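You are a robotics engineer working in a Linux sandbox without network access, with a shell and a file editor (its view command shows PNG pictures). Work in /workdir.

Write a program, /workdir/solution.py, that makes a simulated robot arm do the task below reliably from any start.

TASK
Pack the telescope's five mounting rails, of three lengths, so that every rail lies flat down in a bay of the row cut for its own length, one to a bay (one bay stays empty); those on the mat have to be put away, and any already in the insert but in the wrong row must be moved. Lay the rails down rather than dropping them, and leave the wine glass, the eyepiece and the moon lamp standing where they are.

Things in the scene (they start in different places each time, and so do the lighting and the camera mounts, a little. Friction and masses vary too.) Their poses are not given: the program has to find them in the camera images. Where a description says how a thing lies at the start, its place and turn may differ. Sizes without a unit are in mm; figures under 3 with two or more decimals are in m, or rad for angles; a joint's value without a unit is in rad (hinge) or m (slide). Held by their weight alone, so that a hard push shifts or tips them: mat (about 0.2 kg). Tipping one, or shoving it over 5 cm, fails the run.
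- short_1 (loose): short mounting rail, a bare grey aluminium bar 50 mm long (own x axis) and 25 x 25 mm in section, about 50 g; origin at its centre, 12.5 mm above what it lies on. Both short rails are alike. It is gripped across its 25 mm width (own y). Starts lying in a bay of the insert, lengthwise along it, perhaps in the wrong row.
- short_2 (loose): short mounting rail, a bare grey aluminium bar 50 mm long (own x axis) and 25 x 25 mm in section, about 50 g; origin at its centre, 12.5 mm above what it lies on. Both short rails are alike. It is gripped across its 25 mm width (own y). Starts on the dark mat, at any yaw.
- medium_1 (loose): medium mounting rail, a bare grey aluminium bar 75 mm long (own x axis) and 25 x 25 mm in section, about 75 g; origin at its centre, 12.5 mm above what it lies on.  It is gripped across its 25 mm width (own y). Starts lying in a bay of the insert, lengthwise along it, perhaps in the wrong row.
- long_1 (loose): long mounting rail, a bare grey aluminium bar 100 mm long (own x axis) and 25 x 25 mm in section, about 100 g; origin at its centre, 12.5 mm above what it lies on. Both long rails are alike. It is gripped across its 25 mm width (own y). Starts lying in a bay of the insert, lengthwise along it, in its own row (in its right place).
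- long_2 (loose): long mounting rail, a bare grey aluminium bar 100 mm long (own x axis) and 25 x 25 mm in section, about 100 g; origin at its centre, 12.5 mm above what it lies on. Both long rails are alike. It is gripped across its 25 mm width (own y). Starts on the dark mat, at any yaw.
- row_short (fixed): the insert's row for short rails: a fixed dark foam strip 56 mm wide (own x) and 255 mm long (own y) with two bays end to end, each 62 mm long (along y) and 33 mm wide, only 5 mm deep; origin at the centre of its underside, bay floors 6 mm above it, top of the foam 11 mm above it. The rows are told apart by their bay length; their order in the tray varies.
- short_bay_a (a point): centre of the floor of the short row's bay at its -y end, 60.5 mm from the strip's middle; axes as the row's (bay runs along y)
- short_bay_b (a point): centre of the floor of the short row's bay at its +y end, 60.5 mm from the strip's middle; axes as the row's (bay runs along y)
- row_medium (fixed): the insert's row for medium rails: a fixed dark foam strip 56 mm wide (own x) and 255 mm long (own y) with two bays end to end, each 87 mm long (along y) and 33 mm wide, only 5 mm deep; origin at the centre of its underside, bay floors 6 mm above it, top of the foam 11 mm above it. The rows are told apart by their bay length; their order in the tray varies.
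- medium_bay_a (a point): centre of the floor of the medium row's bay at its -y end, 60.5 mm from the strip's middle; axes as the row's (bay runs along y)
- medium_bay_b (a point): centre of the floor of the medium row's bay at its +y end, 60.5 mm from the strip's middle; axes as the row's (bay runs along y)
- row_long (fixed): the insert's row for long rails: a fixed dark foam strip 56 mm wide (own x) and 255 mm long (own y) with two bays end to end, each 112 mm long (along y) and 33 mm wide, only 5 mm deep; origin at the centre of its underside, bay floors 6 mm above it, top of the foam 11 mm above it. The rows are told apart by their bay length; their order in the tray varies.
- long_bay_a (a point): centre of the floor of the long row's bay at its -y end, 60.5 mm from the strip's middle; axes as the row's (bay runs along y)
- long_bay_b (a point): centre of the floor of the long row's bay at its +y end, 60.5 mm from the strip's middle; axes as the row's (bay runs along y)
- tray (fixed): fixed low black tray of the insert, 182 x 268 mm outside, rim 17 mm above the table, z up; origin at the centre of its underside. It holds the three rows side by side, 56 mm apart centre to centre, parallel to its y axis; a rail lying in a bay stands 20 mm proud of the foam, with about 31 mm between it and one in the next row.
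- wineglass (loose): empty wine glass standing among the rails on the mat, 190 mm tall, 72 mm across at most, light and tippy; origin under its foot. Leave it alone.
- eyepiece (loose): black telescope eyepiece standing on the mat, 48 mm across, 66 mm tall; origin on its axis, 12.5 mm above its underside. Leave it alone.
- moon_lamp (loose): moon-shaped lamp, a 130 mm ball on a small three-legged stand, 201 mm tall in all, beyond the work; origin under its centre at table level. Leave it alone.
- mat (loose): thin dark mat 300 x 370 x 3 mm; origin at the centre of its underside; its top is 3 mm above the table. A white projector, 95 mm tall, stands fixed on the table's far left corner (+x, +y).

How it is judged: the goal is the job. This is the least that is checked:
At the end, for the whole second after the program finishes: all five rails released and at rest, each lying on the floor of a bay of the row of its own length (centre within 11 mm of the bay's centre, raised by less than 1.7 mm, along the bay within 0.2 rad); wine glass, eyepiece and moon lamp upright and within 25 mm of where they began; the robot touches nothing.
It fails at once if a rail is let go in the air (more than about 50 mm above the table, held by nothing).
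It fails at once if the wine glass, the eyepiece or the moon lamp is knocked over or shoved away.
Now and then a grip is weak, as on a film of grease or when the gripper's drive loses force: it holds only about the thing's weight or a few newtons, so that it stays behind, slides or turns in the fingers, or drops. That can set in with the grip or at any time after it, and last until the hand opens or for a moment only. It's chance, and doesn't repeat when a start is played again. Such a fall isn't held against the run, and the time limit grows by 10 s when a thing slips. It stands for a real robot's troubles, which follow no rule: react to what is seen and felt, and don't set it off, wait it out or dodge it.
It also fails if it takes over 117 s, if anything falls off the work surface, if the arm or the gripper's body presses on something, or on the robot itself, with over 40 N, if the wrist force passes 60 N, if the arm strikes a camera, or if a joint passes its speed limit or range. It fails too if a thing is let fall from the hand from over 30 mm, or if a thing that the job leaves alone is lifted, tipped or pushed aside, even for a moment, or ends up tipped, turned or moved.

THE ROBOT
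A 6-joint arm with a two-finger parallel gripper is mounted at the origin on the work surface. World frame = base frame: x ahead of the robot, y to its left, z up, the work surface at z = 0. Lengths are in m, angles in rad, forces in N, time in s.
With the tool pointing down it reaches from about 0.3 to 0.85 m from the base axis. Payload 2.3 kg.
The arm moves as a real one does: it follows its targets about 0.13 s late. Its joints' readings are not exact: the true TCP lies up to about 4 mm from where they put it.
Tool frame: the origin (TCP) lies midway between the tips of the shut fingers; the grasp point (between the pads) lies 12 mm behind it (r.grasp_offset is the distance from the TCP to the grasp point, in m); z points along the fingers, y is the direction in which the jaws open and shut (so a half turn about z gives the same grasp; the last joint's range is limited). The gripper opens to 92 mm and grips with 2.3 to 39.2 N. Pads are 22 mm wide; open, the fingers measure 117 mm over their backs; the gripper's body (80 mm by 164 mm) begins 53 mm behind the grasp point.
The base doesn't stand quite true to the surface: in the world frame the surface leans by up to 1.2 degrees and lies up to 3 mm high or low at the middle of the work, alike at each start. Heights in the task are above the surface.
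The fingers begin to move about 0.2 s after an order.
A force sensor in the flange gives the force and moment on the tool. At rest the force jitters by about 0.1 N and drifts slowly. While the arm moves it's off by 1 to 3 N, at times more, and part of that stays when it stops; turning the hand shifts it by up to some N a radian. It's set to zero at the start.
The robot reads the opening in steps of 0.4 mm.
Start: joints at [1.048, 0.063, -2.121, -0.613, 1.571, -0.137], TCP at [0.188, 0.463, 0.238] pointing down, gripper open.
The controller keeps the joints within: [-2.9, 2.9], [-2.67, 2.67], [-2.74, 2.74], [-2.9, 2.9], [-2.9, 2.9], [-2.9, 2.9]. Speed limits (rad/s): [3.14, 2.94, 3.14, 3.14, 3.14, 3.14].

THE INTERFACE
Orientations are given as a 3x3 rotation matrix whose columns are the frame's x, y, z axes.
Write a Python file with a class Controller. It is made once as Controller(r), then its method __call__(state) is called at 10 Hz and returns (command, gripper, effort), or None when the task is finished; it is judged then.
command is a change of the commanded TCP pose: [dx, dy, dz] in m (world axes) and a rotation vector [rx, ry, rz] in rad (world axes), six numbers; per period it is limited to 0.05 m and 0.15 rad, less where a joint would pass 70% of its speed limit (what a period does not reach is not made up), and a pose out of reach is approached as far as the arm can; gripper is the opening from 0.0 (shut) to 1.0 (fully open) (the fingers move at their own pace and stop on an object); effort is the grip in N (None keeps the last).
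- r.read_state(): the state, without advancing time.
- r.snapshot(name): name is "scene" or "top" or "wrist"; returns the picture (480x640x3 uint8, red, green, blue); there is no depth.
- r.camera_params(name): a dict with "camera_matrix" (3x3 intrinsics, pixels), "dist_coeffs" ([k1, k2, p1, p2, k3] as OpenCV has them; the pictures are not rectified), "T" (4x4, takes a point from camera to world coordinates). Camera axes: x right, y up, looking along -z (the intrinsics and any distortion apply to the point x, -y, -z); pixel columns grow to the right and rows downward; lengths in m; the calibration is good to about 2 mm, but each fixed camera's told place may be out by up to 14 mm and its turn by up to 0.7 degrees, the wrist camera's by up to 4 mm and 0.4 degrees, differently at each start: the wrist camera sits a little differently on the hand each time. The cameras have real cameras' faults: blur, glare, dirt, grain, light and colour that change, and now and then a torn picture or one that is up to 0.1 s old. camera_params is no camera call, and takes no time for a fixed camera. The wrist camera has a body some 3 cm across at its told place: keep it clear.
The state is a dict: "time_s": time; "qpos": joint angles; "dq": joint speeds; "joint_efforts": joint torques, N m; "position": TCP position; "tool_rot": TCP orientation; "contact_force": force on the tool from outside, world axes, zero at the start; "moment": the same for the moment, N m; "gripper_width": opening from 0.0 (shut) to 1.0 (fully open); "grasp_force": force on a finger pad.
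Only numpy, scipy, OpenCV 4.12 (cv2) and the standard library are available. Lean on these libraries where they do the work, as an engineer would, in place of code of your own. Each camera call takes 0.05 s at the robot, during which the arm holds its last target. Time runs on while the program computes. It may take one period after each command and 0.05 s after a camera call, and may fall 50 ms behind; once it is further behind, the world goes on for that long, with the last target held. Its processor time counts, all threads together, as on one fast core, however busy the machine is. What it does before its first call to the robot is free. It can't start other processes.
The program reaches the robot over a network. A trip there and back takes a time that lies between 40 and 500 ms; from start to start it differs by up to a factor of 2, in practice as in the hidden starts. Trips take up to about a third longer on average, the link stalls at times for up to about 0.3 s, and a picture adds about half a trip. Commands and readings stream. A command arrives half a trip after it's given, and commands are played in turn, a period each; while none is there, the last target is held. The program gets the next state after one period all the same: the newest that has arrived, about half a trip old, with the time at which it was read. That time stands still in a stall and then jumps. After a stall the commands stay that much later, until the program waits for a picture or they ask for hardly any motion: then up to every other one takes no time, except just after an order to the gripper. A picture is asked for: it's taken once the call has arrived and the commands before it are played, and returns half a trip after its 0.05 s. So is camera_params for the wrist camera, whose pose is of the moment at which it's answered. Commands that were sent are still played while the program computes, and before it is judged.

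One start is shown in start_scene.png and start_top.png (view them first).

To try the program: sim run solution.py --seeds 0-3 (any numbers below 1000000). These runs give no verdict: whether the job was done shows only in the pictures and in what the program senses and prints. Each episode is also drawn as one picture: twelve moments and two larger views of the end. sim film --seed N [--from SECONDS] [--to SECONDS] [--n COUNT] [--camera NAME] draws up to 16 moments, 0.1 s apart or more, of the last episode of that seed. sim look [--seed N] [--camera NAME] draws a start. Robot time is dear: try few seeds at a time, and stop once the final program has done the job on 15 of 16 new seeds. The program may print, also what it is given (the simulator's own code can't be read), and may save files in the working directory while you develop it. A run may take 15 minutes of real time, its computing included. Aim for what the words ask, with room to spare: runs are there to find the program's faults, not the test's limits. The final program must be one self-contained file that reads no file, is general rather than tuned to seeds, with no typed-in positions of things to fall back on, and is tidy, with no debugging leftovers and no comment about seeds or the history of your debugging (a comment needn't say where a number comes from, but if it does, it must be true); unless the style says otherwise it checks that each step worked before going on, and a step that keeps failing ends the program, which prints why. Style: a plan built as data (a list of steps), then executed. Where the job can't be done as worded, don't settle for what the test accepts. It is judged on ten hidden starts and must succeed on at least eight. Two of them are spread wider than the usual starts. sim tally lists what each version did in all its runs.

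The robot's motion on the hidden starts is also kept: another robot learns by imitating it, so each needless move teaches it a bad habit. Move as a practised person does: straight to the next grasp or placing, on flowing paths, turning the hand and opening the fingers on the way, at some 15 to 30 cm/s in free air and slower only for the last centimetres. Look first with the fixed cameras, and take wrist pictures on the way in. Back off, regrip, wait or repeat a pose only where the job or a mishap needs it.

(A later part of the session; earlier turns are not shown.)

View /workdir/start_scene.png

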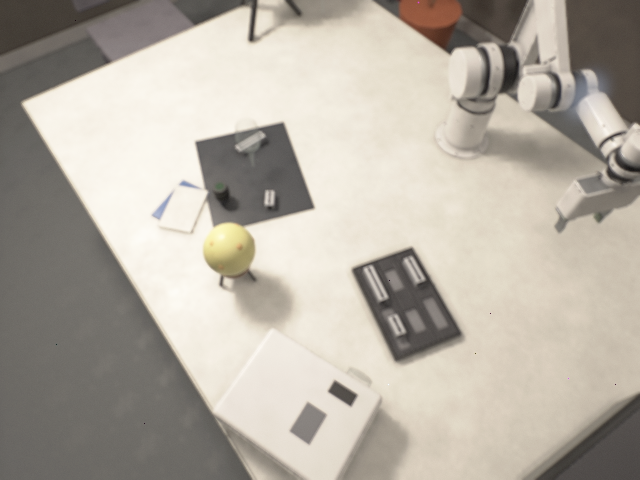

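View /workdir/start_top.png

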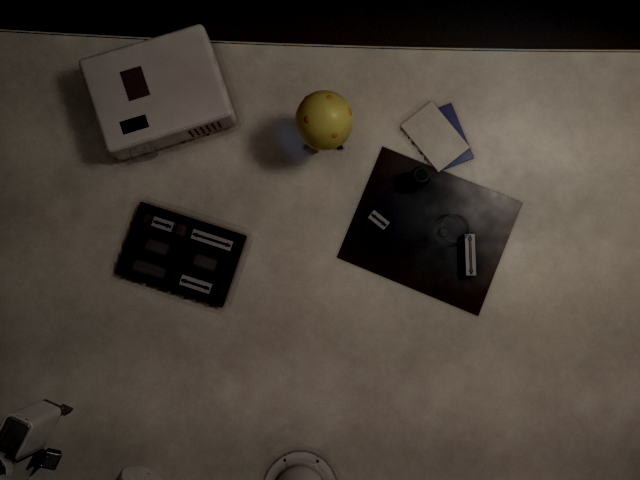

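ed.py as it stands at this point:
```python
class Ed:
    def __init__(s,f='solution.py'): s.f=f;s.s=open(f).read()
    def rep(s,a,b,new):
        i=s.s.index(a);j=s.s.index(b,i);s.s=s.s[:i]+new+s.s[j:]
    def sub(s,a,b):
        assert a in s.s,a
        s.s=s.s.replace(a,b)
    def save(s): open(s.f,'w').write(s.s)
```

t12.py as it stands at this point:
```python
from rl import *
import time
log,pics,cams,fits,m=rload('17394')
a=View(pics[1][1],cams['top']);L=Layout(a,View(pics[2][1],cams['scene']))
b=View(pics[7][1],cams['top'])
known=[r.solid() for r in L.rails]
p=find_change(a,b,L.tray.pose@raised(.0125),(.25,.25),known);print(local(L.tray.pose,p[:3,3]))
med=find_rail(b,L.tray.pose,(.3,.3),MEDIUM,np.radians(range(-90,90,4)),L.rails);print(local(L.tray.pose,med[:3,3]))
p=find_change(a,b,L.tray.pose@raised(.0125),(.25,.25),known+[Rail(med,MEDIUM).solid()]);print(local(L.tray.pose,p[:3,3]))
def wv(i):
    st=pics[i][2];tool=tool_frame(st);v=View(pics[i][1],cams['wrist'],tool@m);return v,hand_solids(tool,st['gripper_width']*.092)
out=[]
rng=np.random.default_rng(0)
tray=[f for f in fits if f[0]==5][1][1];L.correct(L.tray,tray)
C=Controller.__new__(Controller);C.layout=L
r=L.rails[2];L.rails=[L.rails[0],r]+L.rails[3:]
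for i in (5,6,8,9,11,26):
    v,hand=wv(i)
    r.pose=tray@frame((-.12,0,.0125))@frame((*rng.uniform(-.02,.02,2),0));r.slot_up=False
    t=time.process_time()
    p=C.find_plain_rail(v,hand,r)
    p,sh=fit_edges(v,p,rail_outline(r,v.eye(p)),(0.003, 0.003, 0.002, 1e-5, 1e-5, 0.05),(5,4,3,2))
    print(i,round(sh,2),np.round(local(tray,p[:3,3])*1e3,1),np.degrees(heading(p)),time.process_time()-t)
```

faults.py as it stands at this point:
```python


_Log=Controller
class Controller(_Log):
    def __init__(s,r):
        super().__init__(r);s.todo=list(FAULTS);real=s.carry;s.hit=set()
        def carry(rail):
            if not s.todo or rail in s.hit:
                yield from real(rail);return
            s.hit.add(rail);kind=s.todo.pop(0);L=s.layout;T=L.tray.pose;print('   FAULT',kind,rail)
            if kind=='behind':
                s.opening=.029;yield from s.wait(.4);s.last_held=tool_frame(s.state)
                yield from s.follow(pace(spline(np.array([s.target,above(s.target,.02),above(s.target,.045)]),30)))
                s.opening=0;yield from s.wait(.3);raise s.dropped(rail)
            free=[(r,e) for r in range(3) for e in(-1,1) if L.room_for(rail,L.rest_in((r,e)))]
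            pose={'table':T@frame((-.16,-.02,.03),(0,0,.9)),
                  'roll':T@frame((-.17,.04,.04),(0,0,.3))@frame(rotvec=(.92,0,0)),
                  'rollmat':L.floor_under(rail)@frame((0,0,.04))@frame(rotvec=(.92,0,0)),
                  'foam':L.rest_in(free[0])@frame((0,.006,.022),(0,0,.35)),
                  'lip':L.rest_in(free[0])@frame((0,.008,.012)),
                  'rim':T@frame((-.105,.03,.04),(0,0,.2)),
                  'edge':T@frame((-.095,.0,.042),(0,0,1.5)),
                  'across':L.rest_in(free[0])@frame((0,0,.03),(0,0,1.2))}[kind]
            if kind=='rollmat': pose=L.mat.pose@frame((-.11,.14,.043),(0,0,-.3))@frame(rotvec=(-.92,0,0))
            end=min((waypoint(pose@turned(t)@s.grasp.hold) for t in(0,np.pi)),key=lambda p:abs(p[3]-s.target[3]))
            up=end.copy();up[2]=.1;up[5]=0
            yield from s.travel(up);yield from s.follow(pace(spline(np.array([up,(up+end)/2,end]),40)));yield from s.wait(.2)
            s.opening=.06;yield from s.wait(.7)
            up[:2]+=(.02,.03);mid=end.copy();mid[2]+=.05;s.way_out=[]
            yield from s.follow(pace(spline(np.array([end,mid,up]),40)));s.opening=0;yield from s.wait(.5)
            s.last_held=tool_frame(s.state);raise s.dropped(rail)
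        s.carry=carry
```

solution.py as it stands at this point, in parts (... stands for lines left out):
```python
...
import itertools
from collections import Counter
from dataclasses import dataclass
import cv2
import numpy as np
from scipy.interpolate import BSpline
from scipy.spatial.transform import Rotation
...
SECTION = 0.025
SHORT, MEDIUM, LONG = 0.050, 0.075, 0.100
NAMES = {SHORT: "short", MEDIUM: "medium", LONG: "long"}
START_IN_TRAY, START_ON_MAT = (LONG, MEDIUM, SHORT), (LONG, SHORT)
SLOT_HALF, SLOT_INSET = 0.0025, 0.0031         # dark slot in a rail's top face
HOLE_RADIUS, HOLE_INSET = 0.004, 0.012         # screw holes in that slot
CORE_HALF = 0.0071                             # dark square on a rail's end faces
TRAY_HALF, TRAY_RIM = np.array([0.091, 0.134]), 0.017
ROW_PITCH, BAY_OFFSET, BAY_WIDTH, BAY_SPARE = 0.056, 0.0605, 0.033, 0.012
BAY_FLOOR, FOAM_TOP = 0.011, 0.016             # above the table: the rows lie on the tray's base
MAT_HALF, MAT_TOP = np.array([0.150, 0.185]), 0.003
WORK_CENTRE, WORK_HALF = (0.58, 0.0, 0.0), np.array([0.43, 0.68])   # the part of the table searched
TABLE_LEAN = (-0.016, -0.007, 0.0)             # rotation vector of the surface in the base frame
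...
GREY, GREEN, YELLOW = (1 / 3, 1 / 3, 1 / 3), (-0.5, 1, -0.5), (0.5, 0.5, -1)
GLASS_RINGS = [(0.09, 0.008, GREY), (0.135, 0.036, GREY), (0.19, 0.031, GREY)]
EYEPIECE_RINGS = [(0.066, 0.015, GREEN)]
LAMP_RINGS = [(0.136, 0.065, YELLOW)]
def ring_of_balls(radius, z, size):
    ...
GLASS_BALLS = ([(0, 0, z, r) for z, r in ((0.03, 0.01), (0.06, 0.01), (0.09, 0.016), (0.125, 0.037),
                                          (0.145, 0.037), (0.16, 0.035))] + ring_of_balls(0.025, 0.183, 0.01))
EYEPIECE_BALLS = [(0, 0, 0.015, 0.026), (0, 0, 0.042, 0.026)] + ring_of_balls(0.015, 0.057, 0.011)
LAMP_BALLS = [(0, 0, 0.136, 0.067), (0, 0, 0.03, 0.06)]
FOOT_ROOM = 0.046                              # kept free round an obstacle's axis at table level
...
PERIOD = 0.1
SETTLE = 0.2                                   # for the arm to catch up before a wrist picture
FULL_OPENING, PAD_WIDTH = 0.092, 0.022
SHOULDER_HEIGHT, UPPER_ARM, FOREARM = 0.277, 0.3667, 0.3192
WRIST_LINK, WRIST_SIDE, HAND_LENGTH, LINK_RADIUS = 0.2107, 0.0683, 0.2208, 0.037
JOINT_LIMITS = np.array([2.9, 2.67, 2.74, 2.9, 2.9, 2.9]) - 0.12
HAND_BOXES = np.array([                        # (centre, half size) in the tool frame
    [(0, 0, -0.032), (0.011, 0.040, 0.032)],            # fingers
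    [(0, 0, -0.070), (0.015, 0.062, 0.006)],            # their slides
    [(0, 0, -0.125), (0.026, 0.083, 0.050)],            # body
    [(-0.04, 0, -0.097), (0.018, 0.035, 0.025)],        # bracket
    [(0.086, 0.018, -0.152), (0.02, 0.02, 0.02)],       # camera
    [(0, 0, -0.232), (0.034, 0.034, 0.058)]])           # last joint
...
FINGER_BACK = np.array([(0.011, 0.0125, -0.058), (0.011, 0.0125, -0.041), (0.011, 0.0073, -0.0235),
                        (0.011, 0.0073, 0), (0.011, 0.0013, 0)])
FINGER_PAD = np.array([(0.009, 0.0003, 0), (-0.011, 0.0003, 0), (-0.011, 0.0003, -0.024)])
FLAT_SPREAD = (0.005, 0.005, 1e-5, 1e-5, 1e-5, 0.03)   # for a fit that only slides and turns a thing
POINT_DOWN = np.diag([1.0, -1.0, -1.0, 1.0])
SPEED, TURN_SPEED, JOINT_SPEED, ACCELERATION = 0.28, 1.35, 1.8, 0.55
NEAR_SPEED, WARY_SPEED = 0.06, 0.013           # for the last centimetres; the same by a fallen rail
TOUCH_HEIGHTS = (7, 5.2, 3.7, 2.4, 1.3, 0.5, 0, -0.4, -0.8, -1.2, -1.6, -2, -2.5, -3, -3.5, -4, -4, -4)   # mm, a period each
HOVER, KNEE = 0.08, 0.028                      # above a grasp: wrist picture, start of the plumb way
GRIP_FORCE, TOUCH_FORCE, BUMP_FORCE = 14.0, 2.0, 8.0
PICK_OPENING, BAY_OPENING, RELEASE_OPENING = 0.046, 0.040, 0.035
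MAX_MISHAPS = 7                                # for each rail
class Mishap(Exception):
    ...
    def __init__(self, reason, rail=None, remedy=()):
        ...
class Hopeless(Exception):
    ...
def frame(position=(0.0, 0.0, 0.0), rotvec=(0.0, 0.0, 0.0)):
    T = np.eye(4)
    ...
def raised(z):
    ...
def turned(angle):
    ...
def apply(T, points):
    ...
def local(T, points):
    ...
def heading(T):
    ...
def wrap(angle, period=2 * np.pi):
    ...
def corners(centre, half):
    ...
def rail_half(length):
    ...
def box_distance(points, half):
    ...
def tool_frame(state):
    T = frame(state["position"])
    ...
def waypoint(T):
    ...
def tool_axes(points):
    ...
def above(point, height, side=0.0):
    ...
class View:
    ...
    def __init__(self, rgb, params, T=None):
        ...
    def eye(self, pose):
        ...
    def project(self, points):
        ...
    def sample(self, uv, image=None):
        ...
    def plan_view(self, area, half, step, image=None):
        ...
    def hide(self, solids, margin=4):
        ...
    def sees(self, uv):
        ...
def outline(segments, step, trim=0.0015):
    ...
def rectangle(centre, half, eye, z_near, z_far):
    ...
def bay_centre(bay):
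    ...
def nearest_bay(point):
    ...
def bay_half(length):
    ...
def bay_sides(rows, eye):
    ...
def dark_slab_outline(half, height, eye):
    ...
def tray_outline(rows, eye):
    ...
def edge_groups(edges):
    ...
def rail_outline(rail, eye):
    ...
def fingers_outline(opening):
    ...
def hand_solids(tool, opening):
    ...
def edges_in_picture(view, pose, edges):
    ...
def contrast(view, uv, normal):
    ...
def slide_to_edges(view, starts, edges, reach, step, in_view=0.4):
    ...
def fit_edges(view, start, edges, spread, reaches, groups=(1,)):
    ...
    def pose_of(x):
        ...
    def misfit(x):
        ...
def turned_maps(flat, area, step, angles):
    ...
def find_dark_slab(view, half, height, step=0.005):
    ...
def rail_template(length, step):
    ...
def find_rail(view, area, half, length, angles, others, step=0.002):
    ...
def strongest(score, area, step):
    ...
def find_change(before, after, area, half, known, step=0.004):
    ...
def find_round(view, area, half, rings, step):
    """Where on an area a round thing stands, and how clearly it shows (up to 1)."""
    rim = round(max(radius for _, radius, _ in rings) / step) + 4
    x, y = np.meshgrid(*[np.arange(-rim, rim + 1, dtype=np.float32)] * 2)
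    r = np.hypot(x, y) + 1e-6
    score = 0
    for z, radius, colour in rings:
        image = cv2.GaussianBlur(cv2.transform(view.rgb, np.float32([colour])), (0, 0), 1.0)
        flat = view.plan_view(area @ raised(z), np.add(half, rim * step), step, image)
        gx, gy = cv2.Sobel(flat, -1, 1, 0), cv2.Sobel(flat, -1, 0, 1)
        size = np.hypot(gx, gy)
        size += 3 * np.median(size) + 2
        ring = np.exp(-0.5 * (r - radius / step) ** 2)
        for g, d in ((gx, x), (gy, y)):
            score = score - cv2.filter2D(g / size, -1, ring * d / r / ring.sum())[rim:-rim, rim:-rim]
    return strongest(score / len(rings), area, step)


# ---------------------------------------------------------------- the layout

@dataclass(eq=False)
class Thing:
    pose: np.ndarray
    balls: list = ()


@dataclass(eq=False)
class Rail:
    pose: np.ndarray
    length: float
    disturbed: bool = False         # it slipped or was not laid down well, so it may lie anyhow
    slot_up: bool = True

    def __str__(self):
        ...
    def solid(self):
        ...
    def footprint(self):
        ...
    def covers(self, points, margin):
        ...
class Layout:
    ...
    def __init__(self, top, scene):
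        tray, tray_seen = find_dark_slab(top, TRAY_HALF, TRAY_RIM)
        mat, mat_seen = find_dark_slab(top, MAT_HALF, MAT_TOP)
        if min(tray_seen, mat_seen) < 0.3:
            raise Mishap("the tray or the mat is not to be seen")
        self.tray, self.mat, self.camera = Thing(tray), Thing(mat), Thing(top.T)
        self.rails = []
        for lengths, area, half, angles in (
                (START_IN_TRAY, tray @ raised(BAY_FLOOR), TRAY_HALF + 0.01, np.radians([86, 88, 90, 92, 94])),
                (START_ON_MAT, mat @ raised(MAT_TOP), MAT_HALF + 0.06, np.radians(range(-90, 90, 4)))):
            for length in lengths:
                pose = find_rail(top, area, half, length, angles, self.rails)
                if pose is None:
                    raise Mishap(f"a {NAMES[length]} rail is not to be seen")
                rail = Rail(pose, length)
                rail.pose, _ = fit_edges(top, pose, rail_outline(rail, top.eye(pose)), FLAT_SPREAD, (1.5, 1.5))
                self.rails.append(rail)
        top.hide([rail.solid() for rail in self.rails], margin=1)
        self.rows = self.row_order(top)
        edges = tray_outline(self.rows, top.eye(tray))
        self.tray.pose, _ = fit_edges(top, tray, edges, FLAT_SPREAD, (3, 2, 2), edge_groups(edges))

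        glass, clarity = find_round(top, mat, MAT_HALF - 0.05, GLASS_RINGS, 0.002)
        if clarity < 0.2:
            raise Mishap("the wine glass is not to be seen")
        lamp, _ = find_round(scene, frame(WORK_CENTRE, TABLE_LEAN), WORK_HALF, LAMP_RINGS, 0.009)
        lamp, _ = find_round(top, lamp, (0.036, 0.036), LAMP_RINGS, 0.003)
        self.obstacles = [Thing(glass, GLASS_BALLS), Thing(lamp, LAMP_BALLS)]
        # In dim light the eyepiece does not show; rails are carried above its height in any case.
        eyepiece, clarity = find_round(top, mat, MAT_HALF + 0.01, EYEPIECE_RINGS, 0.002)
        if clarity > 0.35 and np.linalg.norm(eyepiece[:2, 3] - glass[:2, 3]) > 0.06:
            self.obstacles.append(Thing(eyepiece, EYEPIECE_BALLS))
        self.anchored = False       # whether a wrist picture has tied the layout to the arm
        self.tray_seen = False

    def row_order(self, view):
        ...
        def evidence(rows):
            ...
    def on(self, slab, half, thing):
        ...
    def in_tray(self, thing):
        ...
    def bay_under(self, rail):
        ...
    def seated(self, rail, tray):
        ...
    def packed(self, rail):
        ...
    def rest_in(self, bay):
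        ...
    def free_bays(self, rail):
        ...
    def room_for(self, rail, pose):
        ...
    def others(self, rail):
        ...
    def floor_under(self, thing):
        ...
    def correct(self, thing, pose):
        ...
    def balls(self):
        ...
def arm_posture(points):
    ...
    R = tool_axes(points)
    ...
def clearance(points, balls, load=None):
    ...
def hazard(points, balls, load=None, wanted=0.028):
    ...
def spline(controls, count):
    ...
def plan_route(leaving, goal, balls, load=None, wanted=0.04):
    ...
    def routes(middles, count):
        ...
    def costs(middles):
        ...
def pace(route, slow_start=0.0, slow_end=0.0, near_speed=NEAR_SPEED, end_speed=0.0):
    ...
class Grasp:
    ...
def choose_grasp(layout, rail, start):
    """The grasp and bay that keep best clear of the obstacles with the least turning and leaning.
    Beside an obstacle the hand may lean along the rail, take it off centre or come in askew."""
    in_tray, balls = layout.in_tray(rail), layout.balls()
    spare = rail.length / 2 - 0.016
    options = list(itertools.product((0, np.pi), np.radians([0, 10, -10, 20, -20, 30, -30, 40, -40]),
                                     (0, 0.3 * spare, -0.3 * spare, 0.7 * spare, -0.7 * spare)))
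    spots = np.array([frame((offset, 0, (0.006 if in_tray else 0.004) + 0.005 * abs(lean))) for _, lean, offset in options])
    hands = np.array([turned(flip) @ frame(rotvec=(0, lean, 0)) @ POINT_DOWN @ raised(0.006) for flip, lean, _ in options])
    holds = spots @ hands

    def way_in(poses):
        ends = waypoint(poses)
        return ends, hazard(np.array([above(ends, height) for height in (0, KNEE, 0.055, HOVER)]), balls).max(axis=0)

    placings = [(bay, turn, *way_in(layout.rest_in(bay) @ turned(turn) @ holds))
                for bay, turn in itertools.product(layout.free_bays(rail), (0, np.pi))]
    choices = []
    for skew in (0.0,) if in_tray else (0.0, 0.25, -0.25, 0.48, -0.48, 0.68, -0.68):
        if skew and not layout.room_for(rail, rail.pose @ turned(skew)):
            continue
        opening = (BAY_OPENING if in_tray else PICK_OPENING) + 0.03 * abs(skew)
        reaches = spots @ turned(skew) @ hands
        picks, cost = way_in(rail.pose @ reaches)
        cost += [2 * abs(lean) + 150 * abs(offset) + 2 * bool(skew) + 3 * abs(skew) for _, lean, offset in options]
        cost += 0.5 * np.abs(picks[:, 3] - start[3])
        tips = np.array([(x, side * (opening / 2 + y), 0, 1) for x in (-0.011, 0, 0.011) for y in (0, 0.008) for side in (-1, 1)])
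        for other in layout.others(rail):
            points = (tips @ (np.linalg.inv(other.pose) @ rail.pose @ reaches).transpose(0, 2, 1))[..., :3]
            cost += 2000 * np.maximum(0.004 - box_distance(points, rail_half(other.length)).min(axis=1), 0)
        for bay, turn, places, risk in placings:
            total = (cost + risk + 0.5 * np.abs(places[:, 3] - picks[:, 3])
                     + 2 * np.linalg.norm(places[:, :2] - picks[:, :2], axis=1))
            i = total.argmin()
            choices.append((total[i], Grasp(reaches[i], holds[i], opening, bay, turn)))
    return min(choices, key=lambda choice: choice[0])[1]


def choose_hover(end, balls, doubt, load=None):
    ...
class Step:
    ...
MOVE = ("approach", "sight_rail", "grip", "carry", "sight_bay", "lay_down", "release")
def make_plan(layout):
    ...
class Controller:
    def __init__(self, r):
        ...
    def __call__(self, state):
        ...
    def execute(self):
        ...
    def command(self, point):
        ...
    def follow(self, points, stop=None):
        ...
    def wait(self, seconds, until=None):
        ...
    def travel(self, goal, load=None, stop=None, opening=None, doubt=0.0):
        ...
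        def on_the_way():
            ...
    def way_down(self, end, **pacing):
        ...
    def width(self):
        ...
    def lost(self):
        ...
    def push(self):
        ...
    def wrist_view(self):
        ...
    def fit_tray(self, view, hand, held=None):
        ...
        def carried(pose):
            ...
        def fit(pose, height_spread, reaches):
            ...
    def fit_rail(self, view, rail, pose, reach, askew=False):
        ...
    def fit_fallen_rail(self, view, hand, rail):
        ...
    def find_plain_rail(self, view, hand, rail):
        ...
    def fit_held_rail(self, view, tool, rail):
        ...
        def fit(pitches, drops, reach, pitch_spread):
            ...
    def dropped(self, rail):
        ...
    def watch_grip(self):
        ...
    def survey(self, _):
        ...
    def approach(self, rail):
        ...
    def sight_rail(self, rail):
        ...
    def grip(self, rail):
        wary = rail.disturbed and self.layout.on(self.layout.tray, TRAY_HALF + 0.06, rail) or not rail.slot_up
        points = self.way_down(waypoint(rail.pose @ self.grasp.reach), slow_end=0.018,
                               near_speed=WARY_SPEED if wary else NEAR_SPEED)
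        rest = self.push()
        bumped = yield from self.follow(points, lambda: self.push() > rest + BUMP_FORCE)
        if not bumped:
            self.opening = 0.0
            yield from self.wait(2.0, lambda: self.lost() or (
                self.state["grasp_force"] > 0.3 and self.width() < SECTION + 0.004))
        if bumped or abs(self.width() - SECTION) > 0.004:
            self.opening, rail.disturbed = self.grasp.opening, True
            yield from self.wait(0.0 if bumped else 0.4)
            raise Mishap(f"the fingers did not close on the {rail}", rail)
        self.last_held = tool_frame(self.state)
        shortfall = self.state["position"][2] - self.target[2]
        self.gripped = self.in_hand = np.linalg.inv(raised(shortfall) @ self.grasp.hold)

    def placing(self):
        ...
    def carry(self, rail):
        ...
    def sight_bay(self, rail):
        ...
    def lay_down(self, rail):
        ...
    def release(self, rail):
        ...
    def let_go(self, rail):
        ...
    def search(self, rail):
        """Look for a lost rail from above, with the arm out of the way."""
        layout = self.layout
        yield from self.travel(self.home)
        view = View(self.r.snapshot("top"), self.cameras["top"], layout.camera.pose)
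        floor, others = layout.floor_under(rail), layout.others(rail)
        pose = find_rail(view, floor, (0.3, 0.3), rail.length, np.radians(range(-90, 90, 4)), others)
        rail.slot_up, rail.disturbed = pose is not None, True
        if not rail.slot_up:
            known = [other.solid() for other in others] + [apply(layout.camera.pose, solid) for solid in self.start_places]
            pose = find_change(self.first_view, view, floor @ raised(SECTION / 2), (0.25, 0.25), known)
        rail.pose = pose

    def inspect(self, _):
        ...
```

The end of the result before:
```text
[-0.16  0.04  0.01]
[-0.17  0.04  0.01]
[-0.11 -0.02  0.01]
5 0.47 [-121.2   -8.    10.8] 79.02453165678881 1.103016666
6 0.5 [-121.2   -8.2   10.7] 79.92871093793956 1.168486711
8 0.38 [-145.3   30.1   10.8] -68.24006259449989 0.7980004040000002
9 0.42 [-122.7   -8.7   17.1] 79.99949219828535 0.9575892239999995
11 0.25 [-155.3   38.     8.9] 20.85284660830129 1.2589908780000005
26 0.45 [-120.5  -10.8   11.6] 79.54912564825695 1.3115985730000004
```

```bash
cd /workdir && python3 - <<'E'
from ed import Ed
e=Ed()
e.sub('''        rail.slot_up, rail.disturbed = pose is not None, True
        if not rail.slot_up:
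            known''','''        if pose is None:
            known''')
e.sub('''(0.25, 0.25), known)
        rail.pose = pose
''','''(0.25, 0.25), known)
        rail.pose, rail.disturbed, rail.slot_up = pose, True, False
''')
e.sub("    slot_up: bool = True\n","    slot_up: bool = True            # it is known, or after a slip still taken, to show its slotted face\n")
e.sub('''did not close on the {rail}", rail)''','''did not close on the {rail}", rail, () if rail.slot_up else ("search",))''')
e.sub('''    Beside an obstacle the hand may lean along the rail, take it off centre or come in askew."""''',
'''    Beside an obstacle the hand may lean along the rail, take it off centre or come in askew;
    a rail that fell against the tray is taken higher up."""''')
e.rep("    options = list(itertools.product((0, np.pi), np.radians([0, 10","    holds = spots @ hands",'''    flips, leans, offsets, lifts = np.array(list(itertools.product(
        (0, np.pi), np.radians([0, 10, -10, 20, -20, 30, -30, 40, -40]),
        spare * np.array([0, 0.3, -0.3, 0.7, -0.7]), (0, 0.008) if rail.disturbed else (0,)))).T
    heights = (0.006 if in_tray else 0.004) + 0.005 * np.abs(leans) + lifts
    spots = np.array([frame((offset, 0, height)) for offset, height in zip(offsets, heights)])
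    hands = np.array([turned(flip) @ frame(rotvec=(0, lean, 0)) @ POINT_DOWN @ raised(0.006) for flip, lean in zip(flips, leans)])
''')
e.sub('''        cost += [2 * abs(lean) + 150 * abs(offset) + 2 * bool(skew) + 3 * abs(skew) for _, lean, offset in options]
''','''        cost += 2 * np.abs(leans) + 150 * np.abs(offsets) + 400 * lifts + 2 * bool(skew) + 3 * abs(skew)
''')
e.sub('''        for other in layout.others(rail):
            points = (tips @ (np.linalg.inv(other.pose) @ rail.pose @ reaches).transpose(0, 2, 1))[..., :3]
            cost += 2000 * np.maximum(0.004 - box_distance(points, rail_half(other.length)).min(axis=1), 0)
''','''        for pose, half in boxes:
            points = (tips @ (np.linalg.inv(pose) @ rail.pose @ reaches).transpose(0, 2, 1))[..., :3]
            cost += 2000 * np.maximum(0.004 - box_distance(points, half).min(axis=1), 0)
''')
e.sub('''    choices = []
''','''    boxes = [(other.pose, rail_half(other.length)) for other in layout.others(rail)]
    boxes.append((layout.tray.pose, (*TRAY_HALF, TRAY_RIM - 0.001)))
    choices = []
''')
e.save()
s=open('t12.py').read()
s=s.replace("L.rails=[L.rails[0],r]+L.rails[3:]","L.rails[1].pose=tray@frame((-.172,.041,.0125))@turned(heading(med)-heading(tray))").replace("for i in (5,6,8,9,11,26):","for i in (5,8,9,11,12,26)*2:")
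open('t12.py','w').write(s)
s=open('faults.py').read()
s=s.replace("mid=end.copy();mid[2]+=.05;","mid=end.copy();mid[:3]-=.05*tool_axes(end)[:,2];up[:2]=mid[:2]+(.01,.02);")
s=s.replace("'rim':","'rolltray':L.rest_in(free[0])@frame((0,0,.028),(0,0,.5))@frame(rotvec=(.92,0,0)),\n                  'rim':")
open('faults.py','w').write(s)
E
python3 t12.py; python3 t4.py | tail -20
```

```text
[-0.16  0.04  0.01]
[-0.17  0.04  0.01]
[-0.11 -0.02  0.01]
5 0.47 [-121.2   -8.    10.8] 79.02453165678881 1.057121474
8 0.4 [-122.3   -6.4   11.6] 79.02100561631698 0.9221080260000001
9 0.39 [-122.7   -8.8   17.1] 80.40666641432827 0.764623635
11 0.3 [-131.7    1.4   13.3] 23.14237444781988 1.3401579739999994
12 0.29 [-132.2    1.8   12.4] 24.57581662377404 1.2459834899999995
26 0.45 [-120.5  -10.8   11.6] 79.54912564825695 1.2779865680000002
5 0.48 [-121.3   -8.1   10.7] 79.03504563562578 1.181023305
8 0.45 [-122.6   -8.8   16.3] 80.21556353578231 1.0543629239999994
9 0.38 [-122.6   -8.6   17.3] 80.42006922900694 0.8484630620000004
11 0.3 [-131.9    1.5   13. ] 23.769989705596156 1.2914710459999998
12 0.49 [-121.3  -10.3   11. ] 80.56589875548215 1.11839668
26 0.26 [-132.8    1.6   13.4] 19.96428567034961 1.1946112709999994
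    short rail off 4 lean 40 skew 0.00 yaw 1.7>0.6>1.7 hov [-0.037 -0.023  0.08 ] gaps 40/0.00 39/0.00 36/0.00 167/0.00 zmax 0.11 0.11 T 34 31 cpu 0.05 0.08
    long rail off 0 lean 0 skew 0.00 yaw 1.7>-0.2>-1.4 hov [-0.     0.001  0.08 ] gaps 36/0.00 34/0.00 33/0.00 158/0.00 zmax 0.12 0.12 T 24 27 cpu 0.05 0.00
10 0.35 (0.1, 0.05, 0.075) 3 [('l', True), ('m', False), ('s', False), ('l', np.False_), ('s', np.False_)]
    short rail off 0 lean 0 skew 0.00 yaw 1.2>1.4>1.4 hov [-0.     0.001  0.08 ] gaps 43/0.00 34/0.00 34/0.00 84/0.00 zmax 0.24 0.11 T 28 13 cpu 0.03 0.00
    medium rail off 0 lean 0 skew 0.00 yaw 1.4>1.4>1.4 hov [-0.     0.001  0.08 ] gaps 84/0.00 134/0.00 42/0.00 34/0.00 zmax 0.12 0.12 T 15 16 cpu 0.03 0.00
    short rail off 4 lean 40 skew -0.48 yaw 1.4>0.8>1.4 hov [-0.032 -0.029  0.08 ] gaps 34/0.00 32/0.00 32/0.00 75/0.00 zmax 0.17 0.13 T 26 28 cpu 0.05 0.08
    long rail off 0 lean 0 skew 0.00 yaw 1.4>-0.0>1.4 hov [-0.     0.001  0.08 ] gaps 43/0.00 34/0.00 34/0.00 131/0.00 zmax 0.15 0.10 T 29 30 cpu 0.05 0.07
11 0.36 (0.075, 0.1, 0.05) 3 [('l', True), ('m', True), ('s', False), ('l', np.False_), ('s', np.False_)]
    short rail off 0 lean 0 skew 0.00 yaw 1.2>1.3>1.3 hov [-0.     0.001  0.08 ] gaps 253/0.00 250/0.00 202/0.00 199/0.00 zmax 0.24 0.11 T 22 13 cpu 0.03 0.00
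    short rail off -4 lean -40 skew 0.48 yaw 1.3>0.5>1.3 hov [0.038 0.021 0.08 ] gaps 52/0.00 29/0.00 28/0.00 180/0.00 zmax 0.13 0.11 T 24 21 cpu 0.05 0.00
    long rail off 0 lean 0 skew 0.00 yaw 1.3>0.1>1.3 hov [-0.     0.001  0.08 ] gaps 37/0.00 35/0.00 35/0.00 250/0.00 zmax 0.13 0.12 T 23 25 cpu 0.05 0.00
12 0.35 (0.05, 0.1, 0.075) 3 [('l', True), ('m', True), ('s', False), ('l', np.False_), ('s', np.False_)]
    short rail off 0 lean 0 skew 0.00 yaw 1.2>1.4>1.4 hov [-0.     0.001  0.08 ] gaps 353/0.00 351/0.00 351/0.00 377/0.00 zmax 0.24 0.10 T 20 13 cpu 0.03 0.00
    short rail off 1 lean 10 skew 0.00 yaw 1.4>2.0>1.4 hov [-0.004  0.009  0.08 ] gaps 39/0.00 30/0.00 26/0.00 329/0.00 zmax 0.12 0.10 T 28 24 cpu 0.05 0.00
    long rail off 2 lean 20 skew 0.00 yaw 1.4>0.5>1.4 hov [-0.017 -0.008  0.08 ] gaps 41/0.00 31/0.00 26/0.00 311/0.00 zmax 0.15 0.16 T 34 39 cpu 0.05 0.07
13 0.36 (0.05, 0.075, 0.1) 3 [('l', True), ('m', False), ('s', False), ('l', np.False_), ('s', np.False_)]
    short rail off 0 lean 0 skew 0.00 yaw 1.2>1.4>1.4 hov [-0.     0.001  0.08 ] gaps 300/0.00 298/0.00 298/0.00 344/0.00 zmax 0.24 0.10 T 18 13 cpu 0.03 0.00
    medium rail off 0 lean 0 skew 0.00 yaw 1.4>1.4>1.4 hov [-0.     0.001  0.08 ] gaps 340/0.00 342/0.00 342/0.00 379/0.00 zmax 0.12 0.10 T 16 13 cpu 0.03 0.00
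    short rail off 0 lean 0 skew 0.00 yaw 1.4>0.8>1.4 hov [-0.     0.001  0.08 ] gaps 35/0.00 33/0.00 33/0.00 418/0.00 zmax 0.10 0.12 T 31 32 cpu 0.05 0.08
    long rail off 0 lean 0 skew 0.00 yaw 1.4>1.7>1.4 hov [-0.     0.001  0.08 ] gaps 68/0.00 66/0.00 66/0.00 342/0.00 zmax 0.12 0.12 T 31 31 cpu 0.05 0.00
```

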